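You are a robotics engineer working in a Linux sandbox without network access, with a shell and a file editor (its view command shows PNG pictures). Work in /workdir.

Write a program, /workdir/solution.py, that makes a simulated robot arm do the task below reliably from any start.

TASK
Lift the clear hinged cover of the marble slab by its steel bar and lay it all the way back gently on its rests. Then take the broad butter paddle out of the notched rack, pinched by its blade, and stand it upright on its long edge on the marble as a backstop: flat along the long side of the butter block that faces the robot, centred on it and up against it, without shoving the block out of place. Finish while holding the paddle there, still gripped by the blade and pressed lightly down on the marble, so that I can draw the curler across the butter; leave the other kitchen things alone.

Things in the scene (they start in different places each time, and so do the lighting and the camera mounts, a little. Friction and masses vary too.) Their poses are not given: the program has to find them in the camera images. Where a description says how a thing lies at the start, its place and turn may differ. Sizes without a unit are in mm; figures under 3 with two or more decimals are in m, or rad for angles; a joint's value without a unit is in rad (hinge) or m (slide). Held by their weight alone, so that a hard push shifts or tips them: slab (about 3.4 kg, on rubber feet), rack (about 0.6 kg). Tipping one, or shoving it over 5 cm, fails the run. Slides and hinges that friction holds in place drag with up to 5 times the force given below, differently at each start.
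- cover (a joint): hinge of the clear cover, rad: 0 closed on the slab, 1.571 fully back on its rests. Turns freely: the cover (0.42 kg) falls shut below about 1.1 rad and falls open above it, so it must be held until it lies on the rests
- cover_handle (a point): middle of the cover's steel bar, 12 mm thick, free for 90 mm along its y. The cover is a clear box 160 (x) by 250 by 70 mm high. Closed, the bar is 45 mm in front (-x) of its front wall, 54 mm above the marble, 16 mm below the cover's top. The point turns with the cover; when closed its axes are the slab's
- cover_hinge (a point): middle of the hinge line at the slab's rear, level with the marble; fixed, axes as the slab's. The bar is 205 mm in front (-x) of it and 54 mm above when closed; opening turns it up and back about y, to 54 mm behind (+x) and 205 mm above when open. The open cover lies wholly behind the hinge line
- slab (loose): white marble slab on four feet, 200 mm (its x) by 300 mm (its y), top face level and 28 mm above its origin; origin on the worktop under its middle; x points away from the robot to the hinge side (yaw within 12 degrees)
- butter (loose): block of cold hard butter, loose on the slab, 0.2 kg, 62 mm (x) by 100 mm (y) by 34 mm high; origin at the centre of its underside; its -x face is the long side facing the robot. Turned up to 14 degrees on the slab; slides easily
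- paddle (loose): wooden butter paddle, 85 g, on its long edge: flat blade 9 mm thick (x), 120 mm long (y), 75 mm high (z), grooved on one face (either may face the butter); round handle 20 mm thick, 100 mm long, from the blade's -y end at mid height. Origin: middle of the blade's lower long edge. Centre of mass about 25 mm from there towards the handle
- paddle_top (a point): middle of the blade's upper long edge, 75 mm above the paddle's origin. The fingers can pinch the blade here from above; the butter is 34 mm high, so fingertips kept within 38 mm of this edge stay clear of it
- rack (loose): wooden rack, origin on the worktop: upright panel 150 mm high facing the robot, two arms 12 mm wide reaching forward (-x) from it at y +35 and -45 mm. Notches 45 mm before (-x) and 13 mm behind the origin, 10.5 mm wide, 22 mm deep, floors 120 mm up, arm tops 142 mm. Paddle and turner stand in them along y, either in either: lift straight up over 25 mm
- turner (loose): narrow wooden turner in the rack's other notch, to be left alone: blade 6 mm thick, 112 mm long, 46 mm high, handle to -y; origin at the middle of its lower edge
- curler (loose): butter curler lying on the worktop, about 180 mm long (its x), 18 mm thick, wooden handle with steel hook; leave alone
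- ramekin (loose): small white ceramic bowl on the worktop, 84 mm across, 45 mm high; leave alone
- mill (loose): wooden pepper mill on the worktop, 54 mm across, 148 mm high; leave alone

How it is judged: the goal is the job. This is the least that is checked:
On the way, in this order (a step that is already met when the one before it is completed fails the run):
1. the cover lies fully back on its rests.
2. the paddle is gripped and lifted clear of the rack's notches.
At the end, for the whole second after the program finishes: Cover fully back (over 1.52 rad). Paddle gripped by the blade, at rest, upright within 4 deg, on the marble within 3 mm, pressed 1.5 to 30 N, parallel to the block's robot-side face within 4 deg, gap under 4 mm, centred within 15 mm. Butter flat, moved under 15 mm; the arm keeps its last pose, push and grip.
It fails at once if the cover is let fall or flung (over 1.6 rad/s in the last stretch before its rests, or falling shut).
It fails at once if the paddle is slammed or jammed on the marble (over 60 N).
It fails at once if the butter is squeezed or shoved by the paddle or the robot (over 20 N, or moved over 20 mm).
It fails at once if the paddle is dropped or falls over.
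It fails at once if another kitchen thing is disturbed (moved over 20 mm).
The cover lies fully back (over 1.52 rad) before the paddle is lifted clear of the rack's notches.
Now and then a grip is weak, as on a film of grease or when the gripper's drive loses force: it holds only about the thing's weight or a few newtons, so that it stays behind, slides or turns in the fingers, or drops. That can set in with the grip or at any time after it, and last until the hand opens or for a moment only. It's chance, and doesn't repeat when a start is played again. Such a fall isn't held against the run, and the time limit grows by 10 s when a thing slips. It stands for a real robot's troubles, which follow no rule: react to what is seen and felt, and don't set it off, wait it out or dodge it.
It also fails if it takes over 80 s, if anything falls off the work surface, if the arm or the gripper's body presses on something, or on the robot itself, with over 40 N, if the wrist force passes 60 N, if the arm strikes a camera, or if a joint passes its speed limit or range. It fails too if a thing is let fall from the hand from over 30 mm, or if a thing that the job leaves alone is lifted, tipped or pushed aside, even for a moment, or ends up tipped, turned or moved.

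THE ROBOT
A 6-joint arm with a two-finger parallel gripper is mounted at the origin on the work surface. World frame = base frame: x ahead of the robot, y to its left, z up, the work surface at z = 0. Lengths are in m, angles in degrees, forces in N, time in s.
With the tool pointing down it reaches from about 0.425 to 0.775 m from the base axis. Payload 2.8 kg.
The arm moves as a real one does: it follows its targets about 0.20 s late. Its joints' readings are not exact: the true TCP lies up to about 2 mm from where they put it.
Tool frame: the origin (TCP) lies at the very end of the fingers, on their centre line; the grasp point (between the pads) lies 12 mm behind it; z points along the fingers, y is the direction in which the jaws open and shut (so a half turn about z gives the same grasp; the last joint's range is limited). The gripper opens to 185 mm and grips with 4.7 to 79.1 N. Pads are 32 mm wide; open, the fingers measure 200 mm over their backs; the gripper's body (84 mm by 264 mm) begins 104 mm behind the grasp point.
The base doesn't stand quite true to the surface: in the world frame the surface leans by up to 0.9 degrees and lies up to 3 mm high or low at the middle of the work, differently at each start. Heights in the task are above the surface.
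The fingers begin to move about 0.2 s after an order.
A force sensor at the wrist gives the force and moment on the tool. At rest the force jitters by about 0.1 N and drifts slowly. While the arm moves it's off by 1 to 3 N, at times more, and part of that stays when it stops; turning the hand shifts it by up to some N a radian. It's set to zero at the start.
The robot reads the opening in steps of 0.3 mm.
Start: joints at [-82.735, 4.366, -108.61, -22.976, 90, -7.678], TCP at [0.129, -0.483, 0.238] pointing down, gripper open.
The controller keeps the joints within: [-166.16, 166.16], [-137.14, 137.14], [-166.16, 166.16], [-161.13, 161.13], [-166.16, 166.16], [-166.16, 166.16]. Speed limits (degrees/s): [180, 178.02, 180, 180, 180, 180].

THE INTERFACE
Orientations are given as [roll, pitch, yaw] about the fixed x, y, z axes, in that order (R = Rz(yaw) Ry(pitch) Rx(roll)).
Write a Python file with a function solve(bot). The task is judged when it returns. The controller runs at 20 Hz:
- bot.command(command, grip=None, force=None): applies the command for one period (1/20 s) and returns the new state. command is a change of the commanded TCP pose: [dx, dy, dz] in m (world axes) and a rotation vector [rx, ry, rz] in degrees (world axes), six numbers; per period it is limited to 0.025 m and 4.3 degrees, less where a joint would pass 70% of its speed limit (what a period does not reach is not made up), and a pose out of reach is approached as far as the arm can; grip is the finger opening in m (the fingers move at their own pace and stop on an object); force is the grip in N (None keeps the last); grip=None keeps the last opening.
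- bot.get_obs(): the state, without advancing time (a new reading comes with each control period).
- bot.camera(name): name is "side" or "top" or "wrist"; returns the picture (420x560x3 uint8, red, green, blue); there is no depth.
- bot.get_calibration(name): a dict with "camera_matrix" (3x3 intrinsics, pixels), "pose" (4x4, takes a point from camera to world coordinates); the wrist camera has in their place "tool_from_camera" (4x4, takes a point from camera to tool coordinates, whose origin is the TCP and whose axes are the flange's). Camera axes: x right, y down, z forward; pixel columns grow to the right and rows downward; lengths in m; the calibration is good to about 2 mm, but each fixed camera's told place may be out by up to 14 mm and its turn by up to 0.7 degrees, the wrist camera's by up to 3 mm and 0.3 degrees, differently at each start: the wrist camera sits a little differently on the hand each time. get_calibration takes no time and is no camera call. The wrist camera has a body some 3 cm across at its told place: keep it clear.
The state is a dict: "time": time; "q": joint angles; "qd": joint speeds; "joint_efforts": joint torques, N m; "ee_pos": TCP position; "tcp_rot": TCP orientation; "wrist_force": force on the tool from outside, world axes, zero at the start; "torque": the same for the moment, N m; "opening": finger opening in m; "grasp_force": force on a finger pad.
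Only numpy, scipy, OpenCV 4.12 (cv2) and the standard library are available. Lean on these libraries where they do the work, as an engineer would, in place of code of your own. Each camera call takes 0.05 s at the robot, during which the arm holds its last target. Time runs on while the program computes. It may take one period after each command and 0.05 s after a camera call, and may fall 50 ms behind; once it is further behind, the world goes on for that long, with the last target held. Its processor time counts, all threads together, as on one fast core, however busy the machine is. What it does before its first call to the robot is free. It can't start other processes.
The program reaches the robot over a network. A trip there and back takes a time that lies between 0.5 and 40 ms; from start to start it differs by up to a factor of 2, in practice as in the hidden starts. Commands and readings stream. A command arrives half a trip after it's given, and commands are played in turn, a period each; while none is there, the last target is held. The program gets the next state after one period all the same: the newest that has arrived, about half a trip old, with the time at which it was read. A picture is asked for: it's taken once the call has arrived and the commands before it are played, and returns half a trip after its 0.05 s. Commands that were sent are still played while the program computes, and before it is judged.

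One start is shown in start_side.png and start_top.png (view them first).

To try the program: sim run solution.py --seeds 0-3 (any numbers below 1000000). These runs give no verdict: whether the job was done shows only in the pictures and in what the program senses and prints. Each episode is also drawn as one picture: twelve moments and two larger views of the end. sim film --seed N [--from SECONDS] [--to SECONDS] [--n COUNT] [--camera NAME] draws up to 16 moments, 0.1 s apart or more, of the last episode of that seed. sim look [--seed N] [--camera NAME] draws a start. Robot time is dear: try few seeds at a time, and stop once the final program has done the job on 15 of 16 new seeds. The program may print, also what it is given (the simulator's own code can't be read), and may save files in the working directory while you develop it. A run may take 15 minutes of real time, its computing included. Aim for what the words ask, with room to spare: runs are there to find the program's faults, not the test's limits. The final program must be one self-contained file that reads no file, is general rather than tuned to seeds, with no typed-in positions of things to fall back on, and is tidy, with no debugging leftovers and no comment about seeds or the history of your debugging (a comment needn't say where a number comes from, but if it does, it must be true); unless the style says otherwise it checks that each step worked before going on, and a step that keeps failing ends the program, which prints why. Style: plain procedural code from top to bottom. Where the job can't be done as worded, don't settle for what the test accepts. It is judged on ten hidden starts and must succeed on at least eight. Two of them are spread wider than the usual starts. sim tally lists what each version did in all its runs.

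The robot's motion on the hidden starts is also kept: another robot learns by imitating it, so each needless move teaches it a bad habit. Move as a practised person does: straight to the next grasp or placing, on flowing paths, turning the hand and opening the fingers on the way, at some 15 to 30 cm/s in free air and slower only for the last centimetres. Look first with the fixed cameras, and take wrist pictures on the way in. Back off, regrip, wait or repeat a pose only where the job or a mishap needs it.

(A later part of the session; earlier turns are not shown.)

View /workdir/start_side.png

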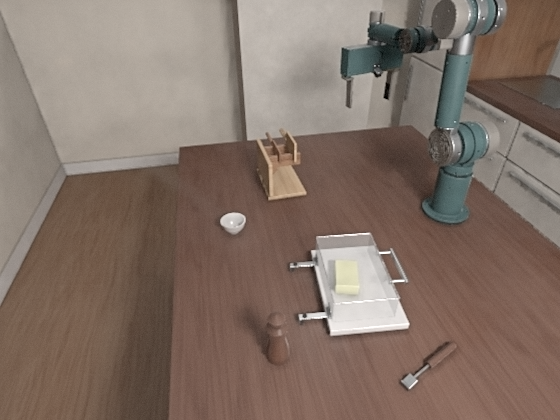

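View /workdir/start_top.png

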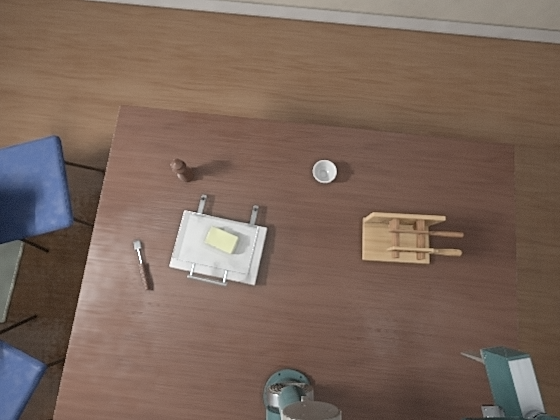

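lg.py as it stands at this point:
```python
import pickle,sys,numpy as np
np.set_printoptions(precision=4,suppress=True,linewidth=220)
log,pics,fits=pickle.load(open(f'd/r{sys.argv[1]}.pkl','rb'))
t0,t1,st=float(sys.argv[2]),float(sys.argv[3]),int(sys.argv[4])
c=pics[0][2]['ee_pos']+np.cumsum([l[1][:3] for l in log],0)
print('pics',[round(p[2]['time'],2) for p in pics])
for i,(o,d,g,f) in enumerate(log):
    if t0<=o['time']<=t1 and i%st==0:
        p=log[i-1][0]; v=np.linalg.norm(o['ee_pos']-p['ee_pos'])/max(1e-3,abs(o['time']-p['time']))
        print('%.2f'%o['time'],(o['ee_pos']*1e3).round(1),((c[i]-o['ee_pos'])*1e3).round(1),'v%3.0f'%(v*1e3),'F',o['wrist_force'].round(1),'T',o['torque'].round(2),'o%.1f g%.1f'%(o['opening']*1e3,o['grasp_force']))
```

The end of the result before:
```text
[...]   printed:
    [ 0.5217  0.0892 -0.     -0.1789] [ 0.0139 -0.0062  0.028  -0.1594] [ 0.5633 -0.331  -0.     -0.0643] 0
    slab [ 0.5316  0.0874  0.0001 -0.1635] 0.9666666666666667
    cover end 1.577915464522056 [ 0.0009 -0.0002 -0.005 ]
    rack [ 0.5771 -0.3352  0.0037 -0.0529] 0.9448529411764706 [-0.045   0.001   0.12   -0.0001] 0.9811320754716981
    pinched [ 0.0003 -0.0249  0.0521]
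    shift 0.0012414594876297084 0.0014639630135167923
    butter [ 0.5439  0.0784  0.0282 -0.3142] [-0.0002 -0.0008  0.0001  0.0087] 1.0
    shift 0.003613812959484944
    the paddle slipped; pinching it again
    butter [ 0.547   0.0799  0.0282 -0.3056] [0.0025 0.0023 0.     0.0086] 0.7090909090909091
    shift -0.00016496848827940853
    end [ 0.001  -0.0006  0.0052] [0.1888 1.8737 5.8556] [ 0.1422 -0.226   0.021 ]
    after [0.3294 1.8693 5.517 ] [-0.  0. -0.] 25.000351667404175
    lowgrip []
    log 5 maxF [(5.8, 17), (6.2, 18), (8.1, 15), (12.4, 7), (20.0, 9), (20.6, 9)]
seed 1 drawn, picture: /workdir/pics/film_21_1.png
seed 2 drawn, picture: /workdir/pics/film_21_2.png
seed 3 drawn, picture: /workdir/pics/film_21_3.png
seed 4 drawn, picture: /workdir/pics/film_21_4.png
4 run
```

```bash
cd /workdir; python3 lg.py 4 16.4 18.4 1; python3 lg.py 6 12.3 13.6 2; python3 lg.py 3 4.9 5.6 1; python3 -c "
import cv2,pickle,numpy as np
o=[]
for r,ids in ((4,(4,5,6,7)),(5,(4,5,6,7,8))):
    log,pics,f=pickle.load(open(f'd/r{r}.pkl','rb'))
    for i in ids: o.append(cv2.resize(pics[i][1][35:260,275:315,::-1],None,fx=5,fy=5,interpolation=cv2.INTER_CUBIC))
cv2.imwrite('pics/z.png',np.hstack(o))"
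```

View /workdir/pics/z.png

View /workdir/pics/film_21_1.png

```text
pics [0.0, 0.05, 3.72, 11.77, 13.32, 13.82, 17.02, 19.23]
16.43 [456.3 160.4 258.8] [-5.  47.2 -5.1] v264 F [-0.1  0.1 -0.7] T [ 0.05  0.   -0.  ] o9.0 g24.9
16.48 [454.8 172.9 258.5] [-4.6 43.  -8.1] v250 F [-0.9  0.5 -1.2] T [ 0.08  0.01 -0.  ] o9.0 g24.9
16.52 [453.5 184.4 258. ] [ -4.2  38.4 -12.2] v232 F [-0.8  0.2 -1. ] T [ 0.07  0.01 -0.  ] o9.0 g24.9
16.57 [452.3 194.8 256.6] [ -3.7  33.4 -17. ] v212 F [-0.3  1.  -0.3] T [ 0.08  0.01 -0.01] o9.0 g24.9
16.62 [451.3 204.  254.3] [ -3.2  28.  -22. ] v192 F [-0.9  0.3 -1.1] T [ 0.05  0.09 -0.  ] o9.0 g24.9
16.68 [451.5 212.3 252.1] [ -3.7  22.  -28.4] v171 F [-0.4  0.5  0.3] T [0.09 0.02 0.  ] o9.0 g24.9
16.73 [452.1 219.3 248.9] [ -4.4  15.7 -34.9] v155 F [-0.   1.5  0.8] T [ 0.11 -0.01  0.  ] o9.0 g24.9
16.77 [452.1 224.7 243.4] [ -4.5  10.6 -39.4] v154 F [-0.1  0.7  0.7] T [ 0.11  0.02 -0.  ] o9.0 g24.9
16.82 [451.7 228.4 235.9] [ -4.1   7.1 -41.9] v168 F [-0.3  1.1 -0.5] T [ 0.08  0.02 -0.01] o9.0 g24.9
16.88 [451.3 230.9 227.3] [ -3.7   4.9 -43.2] v180 F [-0.6  0.5 -0.4] T [ 0.06  0.04 -0.01] o9.0 g24.9
16.93 [451.  232.5 217.9] [ -3.5   3.6 -43.9] v189 F [0.4 0.2 0.1] T [ 0.04  0.03 -0.  ] o9.0 g24.9
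16.98 [450.9 233.5 208.3] [ -3.4   2.7 -43.7] v193 F [-0.6 -0.1  0. ] T [ 0.02  0.02 -0.01] o9.0 g24.9
17.02 [450.9 234.3 198.5] [ -3.4   2.2 -41.9] v197 F [-0.1  0.1 -0.2] T [0.02 0.01 0.01] o9.0 g24.9
17.13 [450.  234.9 178.1] [ -2.6   1.7 -28.3] v189 F [-0.5  0.4 -2.1] T [ 0.01  0.01 -0.  ] o9.0 g24.9
17.18 [449.6 235.  170.9] [ -1.3   1.9 -26.1] v143 F [-0.4  0.1 -2.1] T [0.   0.04 0.  ] o9.0 g24.9
17.23 [449.9 235.3 165.4] [ -0.8   1.8 -25.5] v110 F [-0.3 -0.4 -1.2] T [-0.    0.02  0.  ] o9.0 g24.9
17.28 [450.4 235.6 160.4] [ -0.5   1.8 -25.4] v102 F [-0.1 -0.5 -0.8] T [-0.01  0.02 -0.  ] o9.0 g24.9
17.33 [451.1 235.9 155.4] [ -0.3   1.7 -25.3] v101 F [-0.6 -0.6 -1.4] T [ 0.01  0.01 -0.01] o9.0 g24.9
17.38 [451.8 236.2 150.4] [ -0.1   1.7 -25.3] v101 F [-0.6 -0.4 -1.4] T [ 0.01  0.01 -0.  ] o9.0 g24.9
17.43 [452.5 236.4 145.4] [ -0.    1.7 -25.2] v102 F [-0.5 -0.3 -0.8] T [-0.    0.01 -0.01] o9.0 g24.9
17.48 [453.3 236.7 140.4] [  0.    1.6 -25. ] v103 F [ 0.1 -0.2 -0.9] T [ 0.01  0.01 -0.01] o9.0 g24.9
17.53 [454.1 237.  135.4] [  0.    1.6 -25. ] v101 F [ 0.   0.3 -0.7] T [-0.    0.02 -0.  ] o9.0 g10.5
17.58 [455.  237.3 130.4] [  0.    1.5 -24.9] v101 F [-0.3 -0.  -0.5] T [0.01 0.02 0.01] o9.0 g4.9
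17.63 [455.8 237.6 125.5] [  0.    1.4 -24.9] v101 F [-0.6 -0.2 -0.6] T [ 0.01  0.02 -0.01] o9.0 g25.0
17.68 [456.7 237.9 120.5] [  0.    1.3 -24.9] v101 F [-0.8 -0.1 -0.4] T [-0.    0.02 -0.01] o9.0 g25.0
17.73 [457.5 238.3 115.6] [ -0.1   1.2 -24.1] v101 F [ 0.   0.4 -0.5] T [ 0.    0.01 -0.01] o9.0 g25.0
17.78 [458.3 238.6 110.6] [ -0.5   1.1 -21.8] v100 F [-0.1 -0.  -0.7] T [ 0.    0.   -0.01] o9.0 g25.0
17.83 [459.  238.8 105.9] [ -1.1   0.8 -17.8] v 96 F [-0.2  0.2 -0.9] T [ 0.01 -0.   -0.  ] o9.0 g25.0
17.88 [459.5 238.9 101.6] [ -1.5   0.7 -14. ] v 87 F [ 0.4  0.1 -0.6] T [-0.   -0.02 -0.  ] o9.0 g25.0
17.93 [459.6 239.   97.9] [ -1.6   0.6 -10.8] v 74 F [ 0.1  0.5 -1.1] T [ 0.01 -0.   -0.01] o9.0 g25.0
17.98 [459.4 238.9  94.9] [-1.4  0.7 -8.3] v 60 F [-0.3 -0.1 -1.3] T [ 0.   -0.   -0.01] o9.0 g25.0
18.03 [459.3 238.9  92.7] [-1.2  0.8 -6.6] v 45 F [-0.3  0.1 -1.1] T [ 0.    0.01 -0.  ] o9.0 g25.0
18.08 [459.1 238.8  91.1] [-1.1  0.8 -5.5] v 31 F [-0.1 -0.2 -0.9] T [ 0.01  0.01 -0.  ] o9.0 g25.0
18.13 [459.1 238.9  89.9] [-1.   0.8 -4.8] v 23 F [-0.3 -0.  -0.7] T [ 0.01  0.02 -0.  ] o9.0 g25.0
18.18 [459. 239.  89.] [-0.9  0.6 -4.4] v 19 F [-0.2 -0.1 -0.4] T [0. 0. 0.] o9.0 g25.0
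18.23 [459.1 239.3  88.5] [-1.   0.4 -4.4] v 13 F [-0.7 -1.2  4.6] T [0.15 0.17 0.03] o9.0 g25.0
18.28 [459.6 239.6  88.3] [-1.4  0.1 -1.8] v 11 F [-0.3 -1.1  6.3] T [0.2  0.16 0.04] o9.0 g25.0
18.33 [459.6 239.6  87.9] [-0.9  0.2 -1.5] v  7 F [ 0.3 -1.4  5.7] T [ 0.15 -0.02 -0.01] o9.0 g25.0
18.38 [459.6 239.6  87.9] [-0.3  0.3 -1.5] v  1 F [ 0.  -1.   5.9] T [ 0.18 -0.01 -0.02] o9.0 g25.0
pics [0.0, 0.05, 3.52, 10.78, 12.32, 12.82, 14.13, 15.73, 16.13, 18.73, 21.34]
12.32 [ 571.6 -200.8  169.8] [-0.   0.5  0.8] v  1 F [-0.8 -0.2 -0.1] T [0.08 0.17 0.04] o9.0 g25.0
12.47 [ 571.6 -200.7  169.8] [0.  0.4 2.8] v  1 F [ 0.  -0.8  1.5] T [-0.07 -0.13  0.03] o9.0 g25.0
12.57 [ 570.5 -200.2  169.1] [ 1.2 -0.1  9.5] v 20 F [ 0.5 -0.7 -1. ] T [-0.06 -0.21  0.02] o9.0 g2.6
12.68 [ 570.2 -200.1  172.3] [ 1.4 -0.2 12.3] v 47 F [ 0.3 -0.6 -0.5] T [-0.01 -0.24  0.05] o9.0 g2.4
12.78 [ 571.  -200.5  178.9] [0.6 0.2 9.2] v 70 F [-0.1 -0.  -0.2] T [0.03 0.05 0.01] o9.0 g2.4
12.93 [ 572.  -200.9  187.1] [-0.4  0.6  0.6] v 45 F [-0.4 -0.7  0.4] T [0.01 0.02 0.  ] o9.0 g2.4
13.03 [ 571.9 -200.9  188. ] [-0.2  0.6 -5.3] v  3 F [-0.3 -0.5  0.1] T [-0.    0.01  0.01] o9.0 g2.4
13.13 [ 572.  -200.9  188. ] [ -0.3   0.6 -11.3] v  2 F [-0.9  0.  -1.2] T [0.06 0.08 0.01] o9.0 g2.4
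13.23 [ 573.7 -201.7  187.2] [ -2.1   1.4 -16.1] v 29 F [-0.2 -0.4  1.5] T [0.03 0.04 0.04] o9.0 g2.4
13.33 [ 572.7 -201.3  180. ] [-1.1  1.  -9.3] v 82 F [-0.6 -0.3 -0.2] T [0.03 0.11 0.02] o9.0 g2.4
13.43 [ 571.5 -200.7  174. ] [ 0.1  0.4 -3.3] v 49 F [-0.2 -0.4 -0.8] T [ 0.   -0.09  0.01] o9.0 g2.4
13.53 [ 571.6 -200.7  172.4] [ 0.   0.4 -1.7] v  9 F [-0.9 -0.2  0.1] T [0.04 0.15 0.02] o9.0 g2.4
pics [0.0, 0.05, 3.43, 10.88, 12.44, 12.84, 15.54, 18.4]
4.93 [489.2 183.4  56.5] [-0.4  0.6  0.7] v  4 F [ 0.  -0.2 -0.5] T [ 0.01 -0.01 -0.  ] o19.7 g0.0
4.98 [489.1 183.5  56.5] [-0.3  0.5  0.7] v  1 F [-0.2 -0.2 -0.4] T [-0.    0.01 -0.01] o17.5 g0.0
5.03 [489.1 183.5  56.5] [-0.3  0.5  0.7] v  1 F [ 0.1 -0.2 -0.4] T [ 0.  0. -0.] o15.3 g0.0
5.08 [488.8 183.6  56.3] [0.  0.4 0.9] v  8 F [-15.7  -3.5   9.4] T [-0.66  3.75  0.01] o13.1 g7.3
5.13 [488.2 183.6  56.1] [0.4 0.4 1.7] v 13 F [-17.7  -3.7  12.4] T [-0.79  4.24  0.  ] o11.9 g8.3
5.18 [487.7 183.6  56.1] [0.8 0.4 2.9] v  8 F [-15.6  -4.   10.1] T [-0.86  3.64  0.02] o11.2 g8.4
5.23 [487.7 183.6  56.3] [0.9 0.4 4.4] v  4 F [-6.4 -2.   0.1] T [-0.39  1.53  0.03] o11.2 g8.8
5.28 [487.6 183.6  56.7] [1.4 0.4 6.1] v  8 F [ 2.4 -0.2 -3.9] T [ 0.03 -0.47  0.03] o11.2 g9.0
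5.33 [487.8 183.5  57.6] [2.1 0.5 7.8] v 19 F [13.7  2.7 -6.6] T [ 0.69 -3.1   0.04] o11.2 g9.1
5.38 [487.9 183.5  59.1] [3.3 0.6 9.4] v 29 F [12.8  1.6 -6.1] T [ 0.48 -2.82  0.04] o11.2 g9.1
5.43 [488.2 183.4  60.9] [ 4.4  0.7 11.1] v 38 F [12.3  1.2 -5.9] T [ 0.34 -2.77  0.04] o11.2 g9.1
5.48 [488.8 183.5  63.1] [ 5.6  0.7 12.9] v 46 F [12.1  0.4 -6.3] T [ 0.19 -2.77  0.03] o11.2 g9.1
5.53 [489.6 183.5  65.6] [ 6.8  0.8 14.9] v 53 F [11.1 -0.5 -6.4] T [-0.06 -2.5   0.03] o10.9 g9.0
5.58 [490.5 183.5  68.5] [ 8.3  0.8 17. ] v 60 F [ 9.8 -2.  -6.1] T [-0.33 -2.17  0.03] o10.9 g9.0
```

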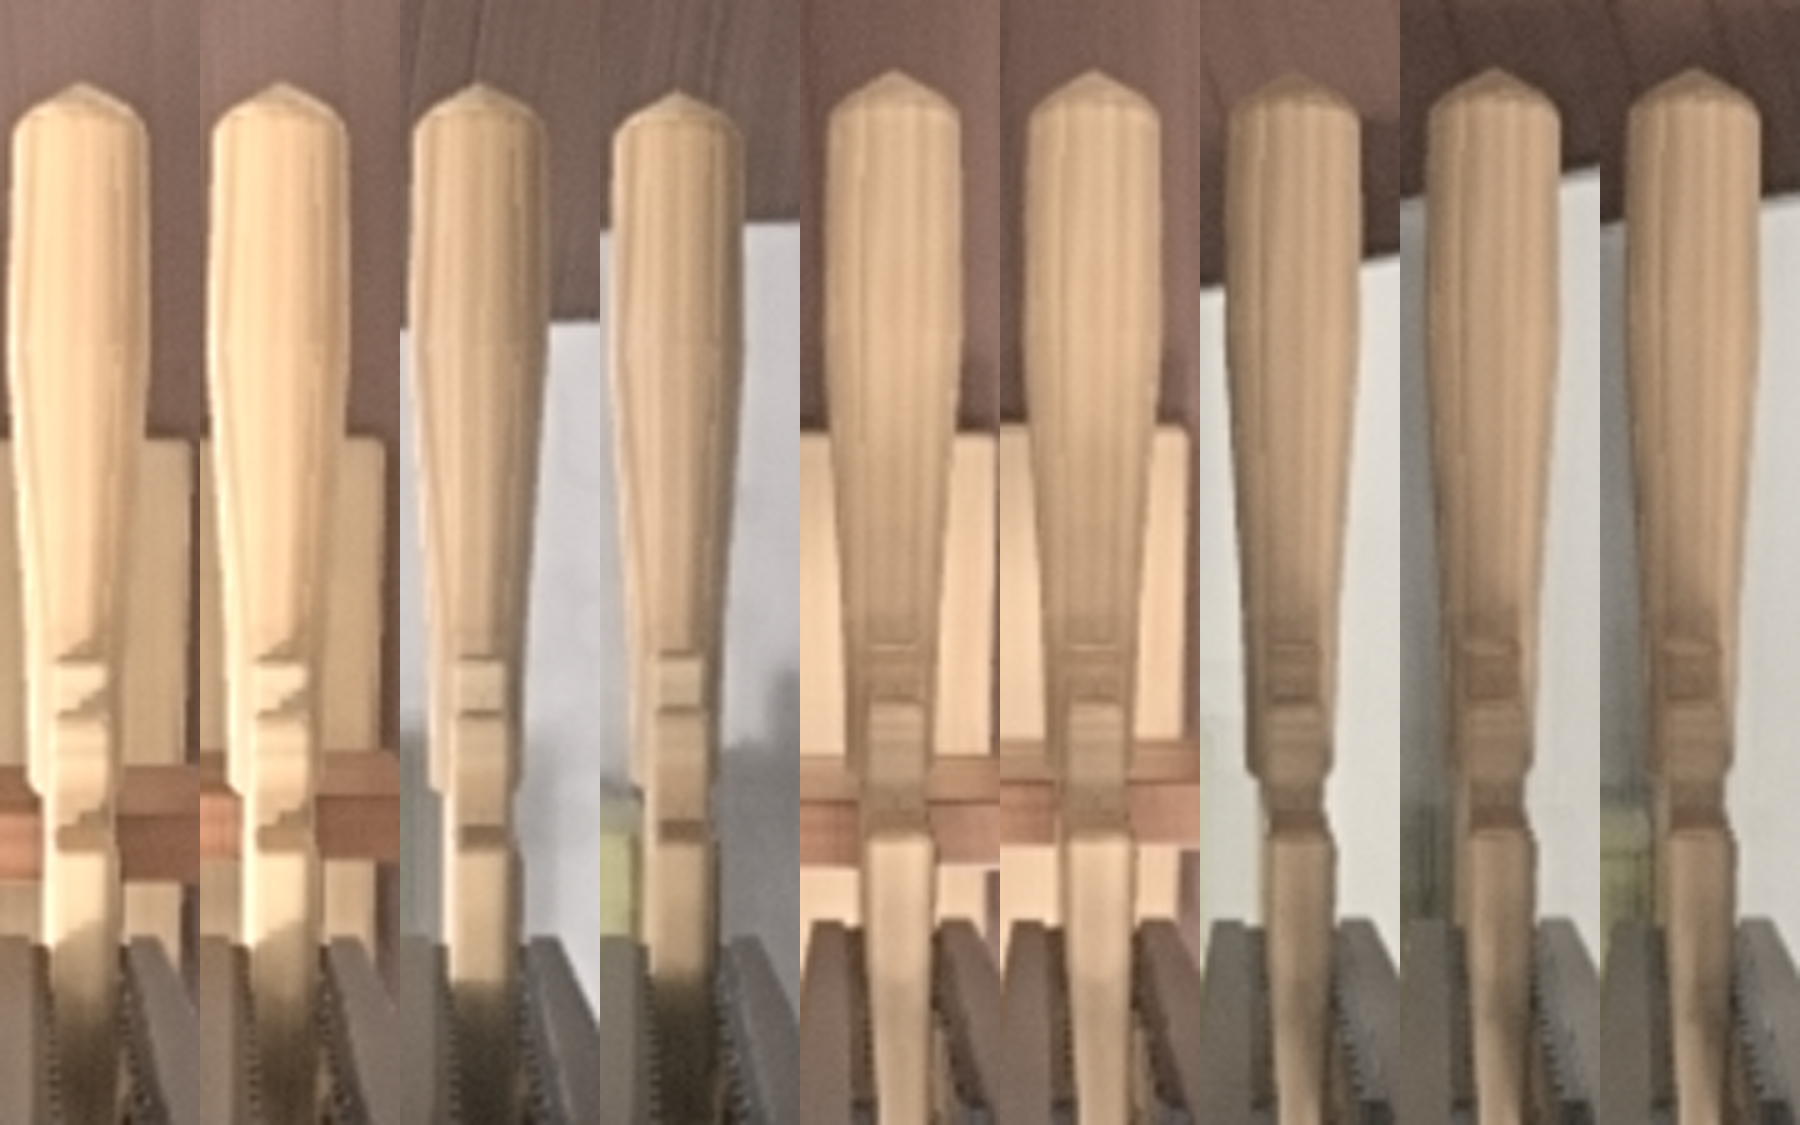

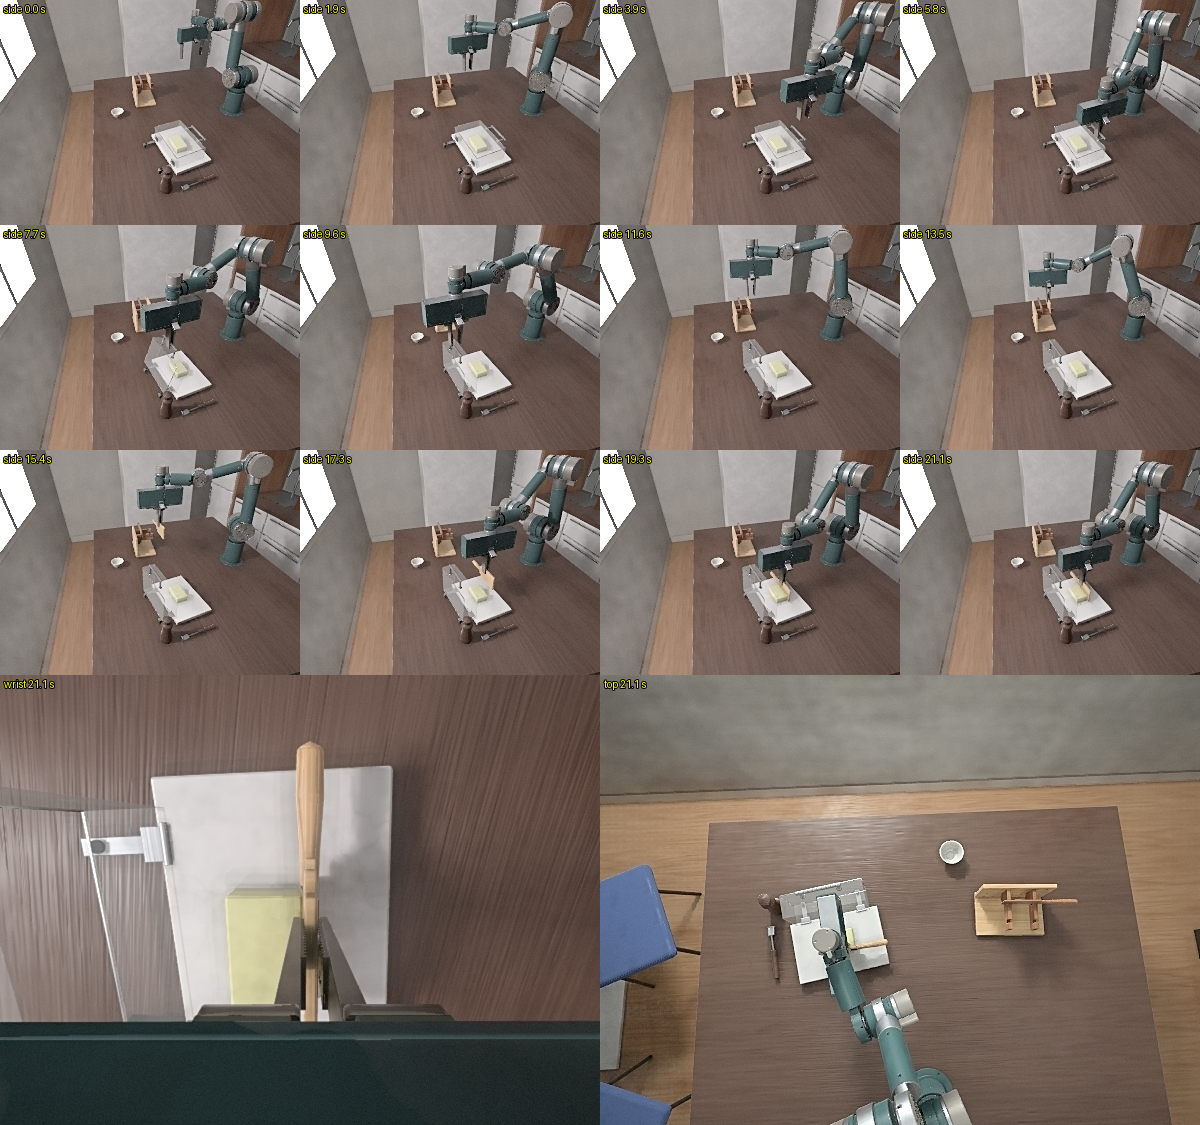

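```bash
cd /workdir; for r in 3 4 5 6; do python3 lg.py $r 4.9 9.1 1 | awk 'NR>1' | sed -E 's/^([0-9.]+).* F \[ *([^]]*)\].*/\1 \2/' | awk '{printf "%s %6.1f %6.1f %6.1f\n",$1,$2,$3,$4}' > /tmp/c$r; done; paste /tmp/c3 /tmp/c4 /tmp/c5 /tmp/c6
```

```text
4.93    0.0   -0.2   -0.5	4.92   -0.3    0.1   -0.4	4.92    8.4    4.8   -4.3	4.92   -0.7   -0.6   -0.5
4.98   -0.2   -0.2   -0.4	4.97   -0.3   -0.7   -0.2	4.97   12.0    5.8   -5.1	4.97   -0.5   -0.7   -0.4
5.03    0.1   -0.2   -0.4	5.02   -0.3   -0.4   -0.2	5.02   11.5    3.4   -5.5	5.03   -0.2   -0.6   -0.3
5.08  -15.7   -3.5    9.4	5.07   -0.6   -0.2   -0.8	5.07   10.7    4.1   -5.9	5.08   -0.4   -0.5   -0.1
5.13  -17.7   -3.7   12.4	5.12   -0.3    0.0   -0.5	5.12   10.0    5.0   -5.6	5.12   -0.3   -0.6   -0.1
5.18  -15.6   -4.0   10.1	5.17   -0.2   -0.0   -0.2	5.17    8.6    5.5   -5.3	5.17    2.7   -0.3   -3.6
5.23   -6.4   -2.0    0.1	5.22   -0.1    0.2   -0.2	5.22    7.3    5.5   -5.0	5.22   12.6    1.7   -6.1
5.28    2.4   -0.2   -3.9	5.27   -0.3    0.1   -0.2	5.27    5.7    5.7   -4.3	5.28    6.2    1.4   -3.9
5.33   13.7    2.7   -6.6	5.32   -0.4   -0.1   -0.1	5.32    3.0    5.6   -3.4	5.33    7.5    1.5   -4.3
5.38   12.8    1.6   -6.1	5.37   -0.3   -0.1   -0.1	5.37    0.5    6.5   -3.1	5.38    9.0    2.6   -4.9
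5.43   12.3    1.2   -5.9	5.42   -5.5   -0.1   -0.3	5.42   -1.4    6.7   -2.4	5.42   12.6    4.6   -5.8
5.48   12.1    0.4   -6.3	5.47    1.9    4.1   -3.0	5.47   -3.8    6.5   -1.5	5.47   12.2    4.0   -5.8
5.53   11.1   -0.5   -6.4	5.52    4.0    5.6   -3.4	5.52   -5.6    7.0   -0.8	5.53   10.9    4.4   -5.9
5.58    9.8   -2.0   -6.1	5.57    6.1    7.3   -4.0	5.57   -7.8    7.0    1.4	5.58    9.9    5.7   -5.3
5.63    8.1   -3.6   -5.6	5.62    9.7    9.7   -5.7	5.62  -10.5    6.6    2.8	5.62    8.3    5.7   -5.0
5.68    5.6   -5.0   -4.9	5.67   10.1    7.2   -5.9	5.67  -12.8    5.5    4.7	5.67    6.9    5.7   -4.9
5.73    1.9   -5.8   -3.3	5.72    9.5    7.8   -6.3	5.72  -14.2    4.8    6.6	5.72    5.4    5.9   -4.1
5.78   -2.0   -6.7   -2.3	5.77    8.2    8.6   -5.7	5.77  -14.7    4.2    7.0	5.78    3.0    5.3   -3.5
5.83   -6.5   -7.8   -0.5	5.82    6.7    8.1   -5.8	5.82  -14.3    3.2    7.3	5.83    1.2    5.1   -3.2
5.88  -12.6   -8.4    2.5	5.87    5.7    7.7   -5.1	5.87  -12.2    2.9    5.8	5.88   -0.8    4.2   -2.3
5.93  -16.2   -9.4    5.4	5.92    3.7    7.6   -5.1	5.92   -8.7    2.4    3.6	5.92   -3.6    3.7   -1.3
5.98  -15.8   -7.9    5.5	5.97    1.6    6.2   -4.2	5.97   -3.3    2.4   -0.1	5.97   -5.8    4.2   -0.7
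6.03  -15.7   -8.3    6.4	6.02    0.4    6.2   -3.8	6.02    2.1    2.9   -3.5	6.03   -8.1    3.4    1.1
6.08  -15.4   -9.1    6.5	6.07   -1.4    4.9   -2.3	6.07    6.8    3.5   -8.5	6.08  -11.5    2.3    2.9
6.13  -15.8   -9.8    8.4	6.12   -3.7    4.9   -1.9	6.12   10.1    4.2  -13.5	6.12  -13.3    1.1    4.1
6.18  -15.7  -10.2    9.3	6.17   -5.6    3.4   -0.9	6.17    9.8    1.6  -14.4	6.17  -15.0    0.2    5.6
6.23  -15.7   -9.7    9.4	6.22   -8.0    3.1    1.0	6.22    9.0    1.6  -12.7	6.22  -16.2   -1.6    6.5
6.28  -14.0   -9.3    9.6	6.27  -10.2    1.3    2.3	6.27    7.8    0.9  -13.2	6.28  -16.4   -3.9    7.2
6.33  -11.0   -9.1    6.7	6.32  -12.2   -0.1    3.0	6.32    6.1    1.6  -11.6	6.33  -16.2   -3.8    7.6
6.38    6.6   -4.6   -9.0	6.37  -13.2   -1.2    4.0	6.37    1.4    1.6   -5.8	6.38  -15.1   -4.5    7.5
6.43    8.4   -1.9  -11.3	6.42  -12.4   -1.7    5.5	6.42    0.5    0.4   -3.6	6.42  -13.2   -6.0    6.7
6.48    8.5   -2.3  -11.8	6.47  -10.9   -2.3    4.3	6.47   -1.2   -0.5   -2.6	6.47  -10.7   -4.8    6.4
6.53    7.9   -3.1  -12.9	6.52   -8.0   -2.2    3.1	6.52    0.1    0.6   -2.9	6.53   -7.3   -5.4    3.4
6.58    4.6   -3.7   -8.7	6.57   -3.8   -0.3    0.1	6.57    1.4    1.0   -5.3	6.58   -3.9   -4.5    0.1
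6.63    1.8   -4.3   -4.2	6.62    1.5    1.5   -4.7	6.62    0.3    1.1   -4.6	6.62    2.1   -3.5   -6.6
6.68    0.0   -5.0   -2.8	6.67    5.7    2.7   -8.1	6.67    0.5    0.5   -4.9	6.67   10.4   -1.4  -16.2
6.73   -0.5   -5.9   -0.6	6.72    7.5    3.3  -10.8	6.72    0.2    1.1   -5.3	6.72   10.2   -0.6  -15.4
6.78   -0.7   -6.4    0.1	6.77   10.1    4.7  -14.3	6.77    0.8    1.0   -7.2	6.78    9.2   -0.6  -15.4
6.83   -1.3   -6.1   -0.2	6.82    9.3    3.6  -15.4	6.82    0.7    1.3   -7.3	6.83    8.3   -0.9  -14.0
6.88   -1.0   -6.2   -0.7	6.87    9.4    3.2  -13.9	6.87    0.5    0.9   -7.3	6.88    4.1   -2.1   -8.9
6.93   -0.5   -6.2   -0.1	6.92    7.7    3.2  -14.6	6.92    0.3    1.3   -6.5	6.92    4.9   -2.2  -10.8
6.98   -0.2   -5.5   -0.7	6.97    4.5    2.2  -10.2	6.97    1.0    0.7   -7.1	6.97    3.4   -2.9  -10.8
7.03   -0.4   -6.5   -0.5	7.02    2.0   -0.4   -6.3	7.02    0.7    0.8   -7.3	7.03    2.0   -2.2   -8.7
7.08    0.0   -6.0   -0.5	7.07    1.5   -1.2   -4.7	7.07   -0.6    0.1   -7.3	7.08    1.7   -3.2   -7.7
7.13    0.5   -6.0   -1.7	7.12    0.0   -0.3   -3.1	7.12   -0.3    0.5   -8.0	7.12    2.0   -3.1   -7.3
7.18   -0.1   -6.3   -1.1	7.17   -0.2   -0.9   -3.0	7.17   -0.6    0.4   -7.6	7.17    1.3   -3.0   -7.2
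7.23    0.5   -6.3   -1.4	7.22    0.2   -1.5   -3.2	7.22   -0.7    0.1   -7.3	7.22    0.1   -3.1   -5.9
7.28    0.3   -6.4   -1.1	7.27    1.6   -1.7   -5.5	7.27   -0.6    0.9   -7.3	7.28    0.5   -3.8   -5.7
7.33   -0.5   -6.7   -0.7	7.32    0.7   -1.6   -5.1	7.32    0.0    0.3   -6.9	7.33   -0.5   -2.9   -6.4
7.38    0.2   -5.9   -1.6	7.37    0.3   -1.3   -5.1	7.37   -0.6    0.4   -7.1	7.38   -0.4   -2.6   -5.9
7.43    0.6   -5.8   -1.8	7.42    0.8   -1.1   -6.5	7.42   -1.1    0.9   -6.7	7.42   -0.8   -3.6   -6.0
7.48    0.7   -5.6   -1.1	7.47    1.1   -1.4   -5.7	7.47   -0.8    1.0   -6.1	7.47    0.0   -3.0   -6.4
7.53    1.5   -6.4   -1.1	7.52    0.6   -1.1   -6.8	7.52   -1.6    0.3   -5.6	7.53    0.2   -2.1   -5.7
7.58    0.6   -6.0   -1.2	7.57    0.3   -1.2   -8.1	7.57   -1.3    0.3   -5.7	7.58   -0.1   -2.5   -5.6
7.63    0.8   -5.2   -1.2	7.62    0.2   -1.1   -8.6	7.62   -1.6    0.1   -7.4	7.62   -0.4   -2.3   -6.2
7.68    0.1   -6.0   -0.8	7.67    0.0   -2.2   -7.7	7.67   -1.6    0.5   -9.1	7.67   -0.4   -2.3   -5.9
7.73    0.9   -6.0   -0.6	7.72    0.5   -1.2   -8.1	7.72   -2.1   -0.2   -9.7	7.72   -1.1   -2.2   -6.6
7.78    0.4   -6.1   -0.8	7.77   -0.1   -1.9   -6.9	7.77   -2.4   -0.8  -10.7	7.78   -1.3   -1.1   -6.1
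7.83    1.0   -6.1   -0.9	7.82   -0.7   -1.1   -7.0	7.82   -2.8   -0.9  -11.7	7.83   -1.2   -1.9   -5.7
7.88    0.8   -5.8   -0.4	7.87   -0.5   -1.4   -7.1	7.87   -2.8   -1.0  -12.1	7.88   -1.1   -1.6   -6.2
7.93    0.6   -5.3   -0.7	7.92   -0.7   -2.1   -6.0	7.92   -3.4   -1.0  -12.7	7.92   -1.2   -1.1   -6.2
7.98    0.4   -5.5   -1.1	7.97    0.4   -1.3   -6.0	7.97   -3.5   -1.4  -12.8	7.97   -1.2   -1.1   -5.3
8.03    0.5   -5.8   -1.3	8.02   -0.4   -1.2   -5.1	8.02   -3.8   -1.8  -12.3	8.03   -0.9   -0.8   -5.9
8.08    0.5   -5.7   -1.7	8.07   -0.8   -0.8   -5.5	8.07   -3.6   -2.2  -11.9	8.07   -1.5   -0.3   -7.0
8.13    0.0   -6.1   -1.8	8.12   -0.0   -1.5   -5.0	8.12  -14.2   -1.5   -5.5	8.12   -1.3    0.0   -8.4
8.18    0.2   -6.2   -2.0	8.17    0.1   -1.9   -5.0	8.17  -13.8   -0.1   -4.3	8.18   -1.8   -0.1   -9.7
8.23    0.1   -5.4   -2.0	8.22   -0.1   -1.3   -5.3	8.22  -14.2    1.0   -2.4	8.22   -2.1    0.2  -10.7
8.28  -11.4   -7.2    4.8	8.27   -0.7   -2.2   -5.6	8.27  -13.0    1.4   -2.8	8.28   -2.5   -0.2  -11.4
8.33  -16.8   -8.1    6.2	8.32   -0.8   -2.9   -6.5	8.32  -13.2    1.5   -3.1	8.32   -2.8    0.1  -12.0
8.38  -15.6   -6.2    5.3	8.37   -0.9   -3.4   -7.0	8.37  -13.1    1.3   -2.9	8.38   -3.0    0.1  -12.6
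8.43  -15.0   -5.3    6.2	8.42   -0.7   -3.9   -7.7	8.42  -13.3    1.3   -2.8	8.43   -2.7   -0.2  -12.2
8.48  -14.9   -5.2    6.5	8.47   -0.8   -4.5   -8.7	8.47   -0.7    1.6    1.3	8.47   -2.4   -0.1  -11.7
8.53  -12.3   -4.7    8.5	8.52   -1.4   -4.9   -9.0	8.52   -0.8    1.3    0.1	8.53  -13.7   -1.3   -5.7
8.58   -8.2   -3.8    6.8	8.57   -1.4   -5.5   -9.6	8.57   -0.6    1.1   -0.2	8.57  -14.5   -1.4   -4.0
8.63   -0.2    0.0    0.1	8.62   -1.0   -5.4   -9.1	8.62   -0.3    0.9   -0.2	8.62  -16.8   -2.1   -2.0
8.68   -0.1    0.1   -0.2	8.67   -5.4   -6.8   -5.7	8.67   -0.2    1.1   -0.3	8.68  -15.1   -1.5   -2.0
8.73   -0.1   -0.2   -0.4	8.72  -13.6   -9.8    0.3	8.72   -0.5    1.4   -0.8	8.72  -15.2   -1.6   -2.2
8.78   -0.1   -0.4   -0.6	8.77  -14.2   -8.7    0.5	8.77   -0.3    1.3   -1.6	8.78  -15.3   -1.7   -2.0
8.83   -0.1   -0.1   -0.3	8.82  -13.4   -7.4    0.5	8.82   -0.6    1.3   -1.4	8.82  -15.2   -1.7   -2.1
8.88    0.4   -0.5    0.3	8.87  -13.5   -7.3    0.5	8.87   -0.4    1.4   -0.5	8.88   -0.5   -0.4    1.0
8.93    0.3   -0.6   -1.7	8.92  -13.5   -7.2    0.4	8.92   -0.1    2.1   -0.4	8.93   -0.4   -0.5   -0.0
8.98    0.9   -0.9   -2.0	8.97  -13.4   -7.3    0.5	8.97    1.1    2.1    0.2	8.97   -0.2   -0.6   -0.1
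9.03    0.8    0.4   -1.1	9.02   -0.0   -0.2    0.8	9.02    0.4    1.7    0.3	9.03   -0.5   -0.7   -0.3
9.08    0.7    1.1   -0.3	9.07   -0.4    0.1   -0.0	9.07    0.1    2.3    1.0	9.07   -0.5   -0.5   -0.3
```

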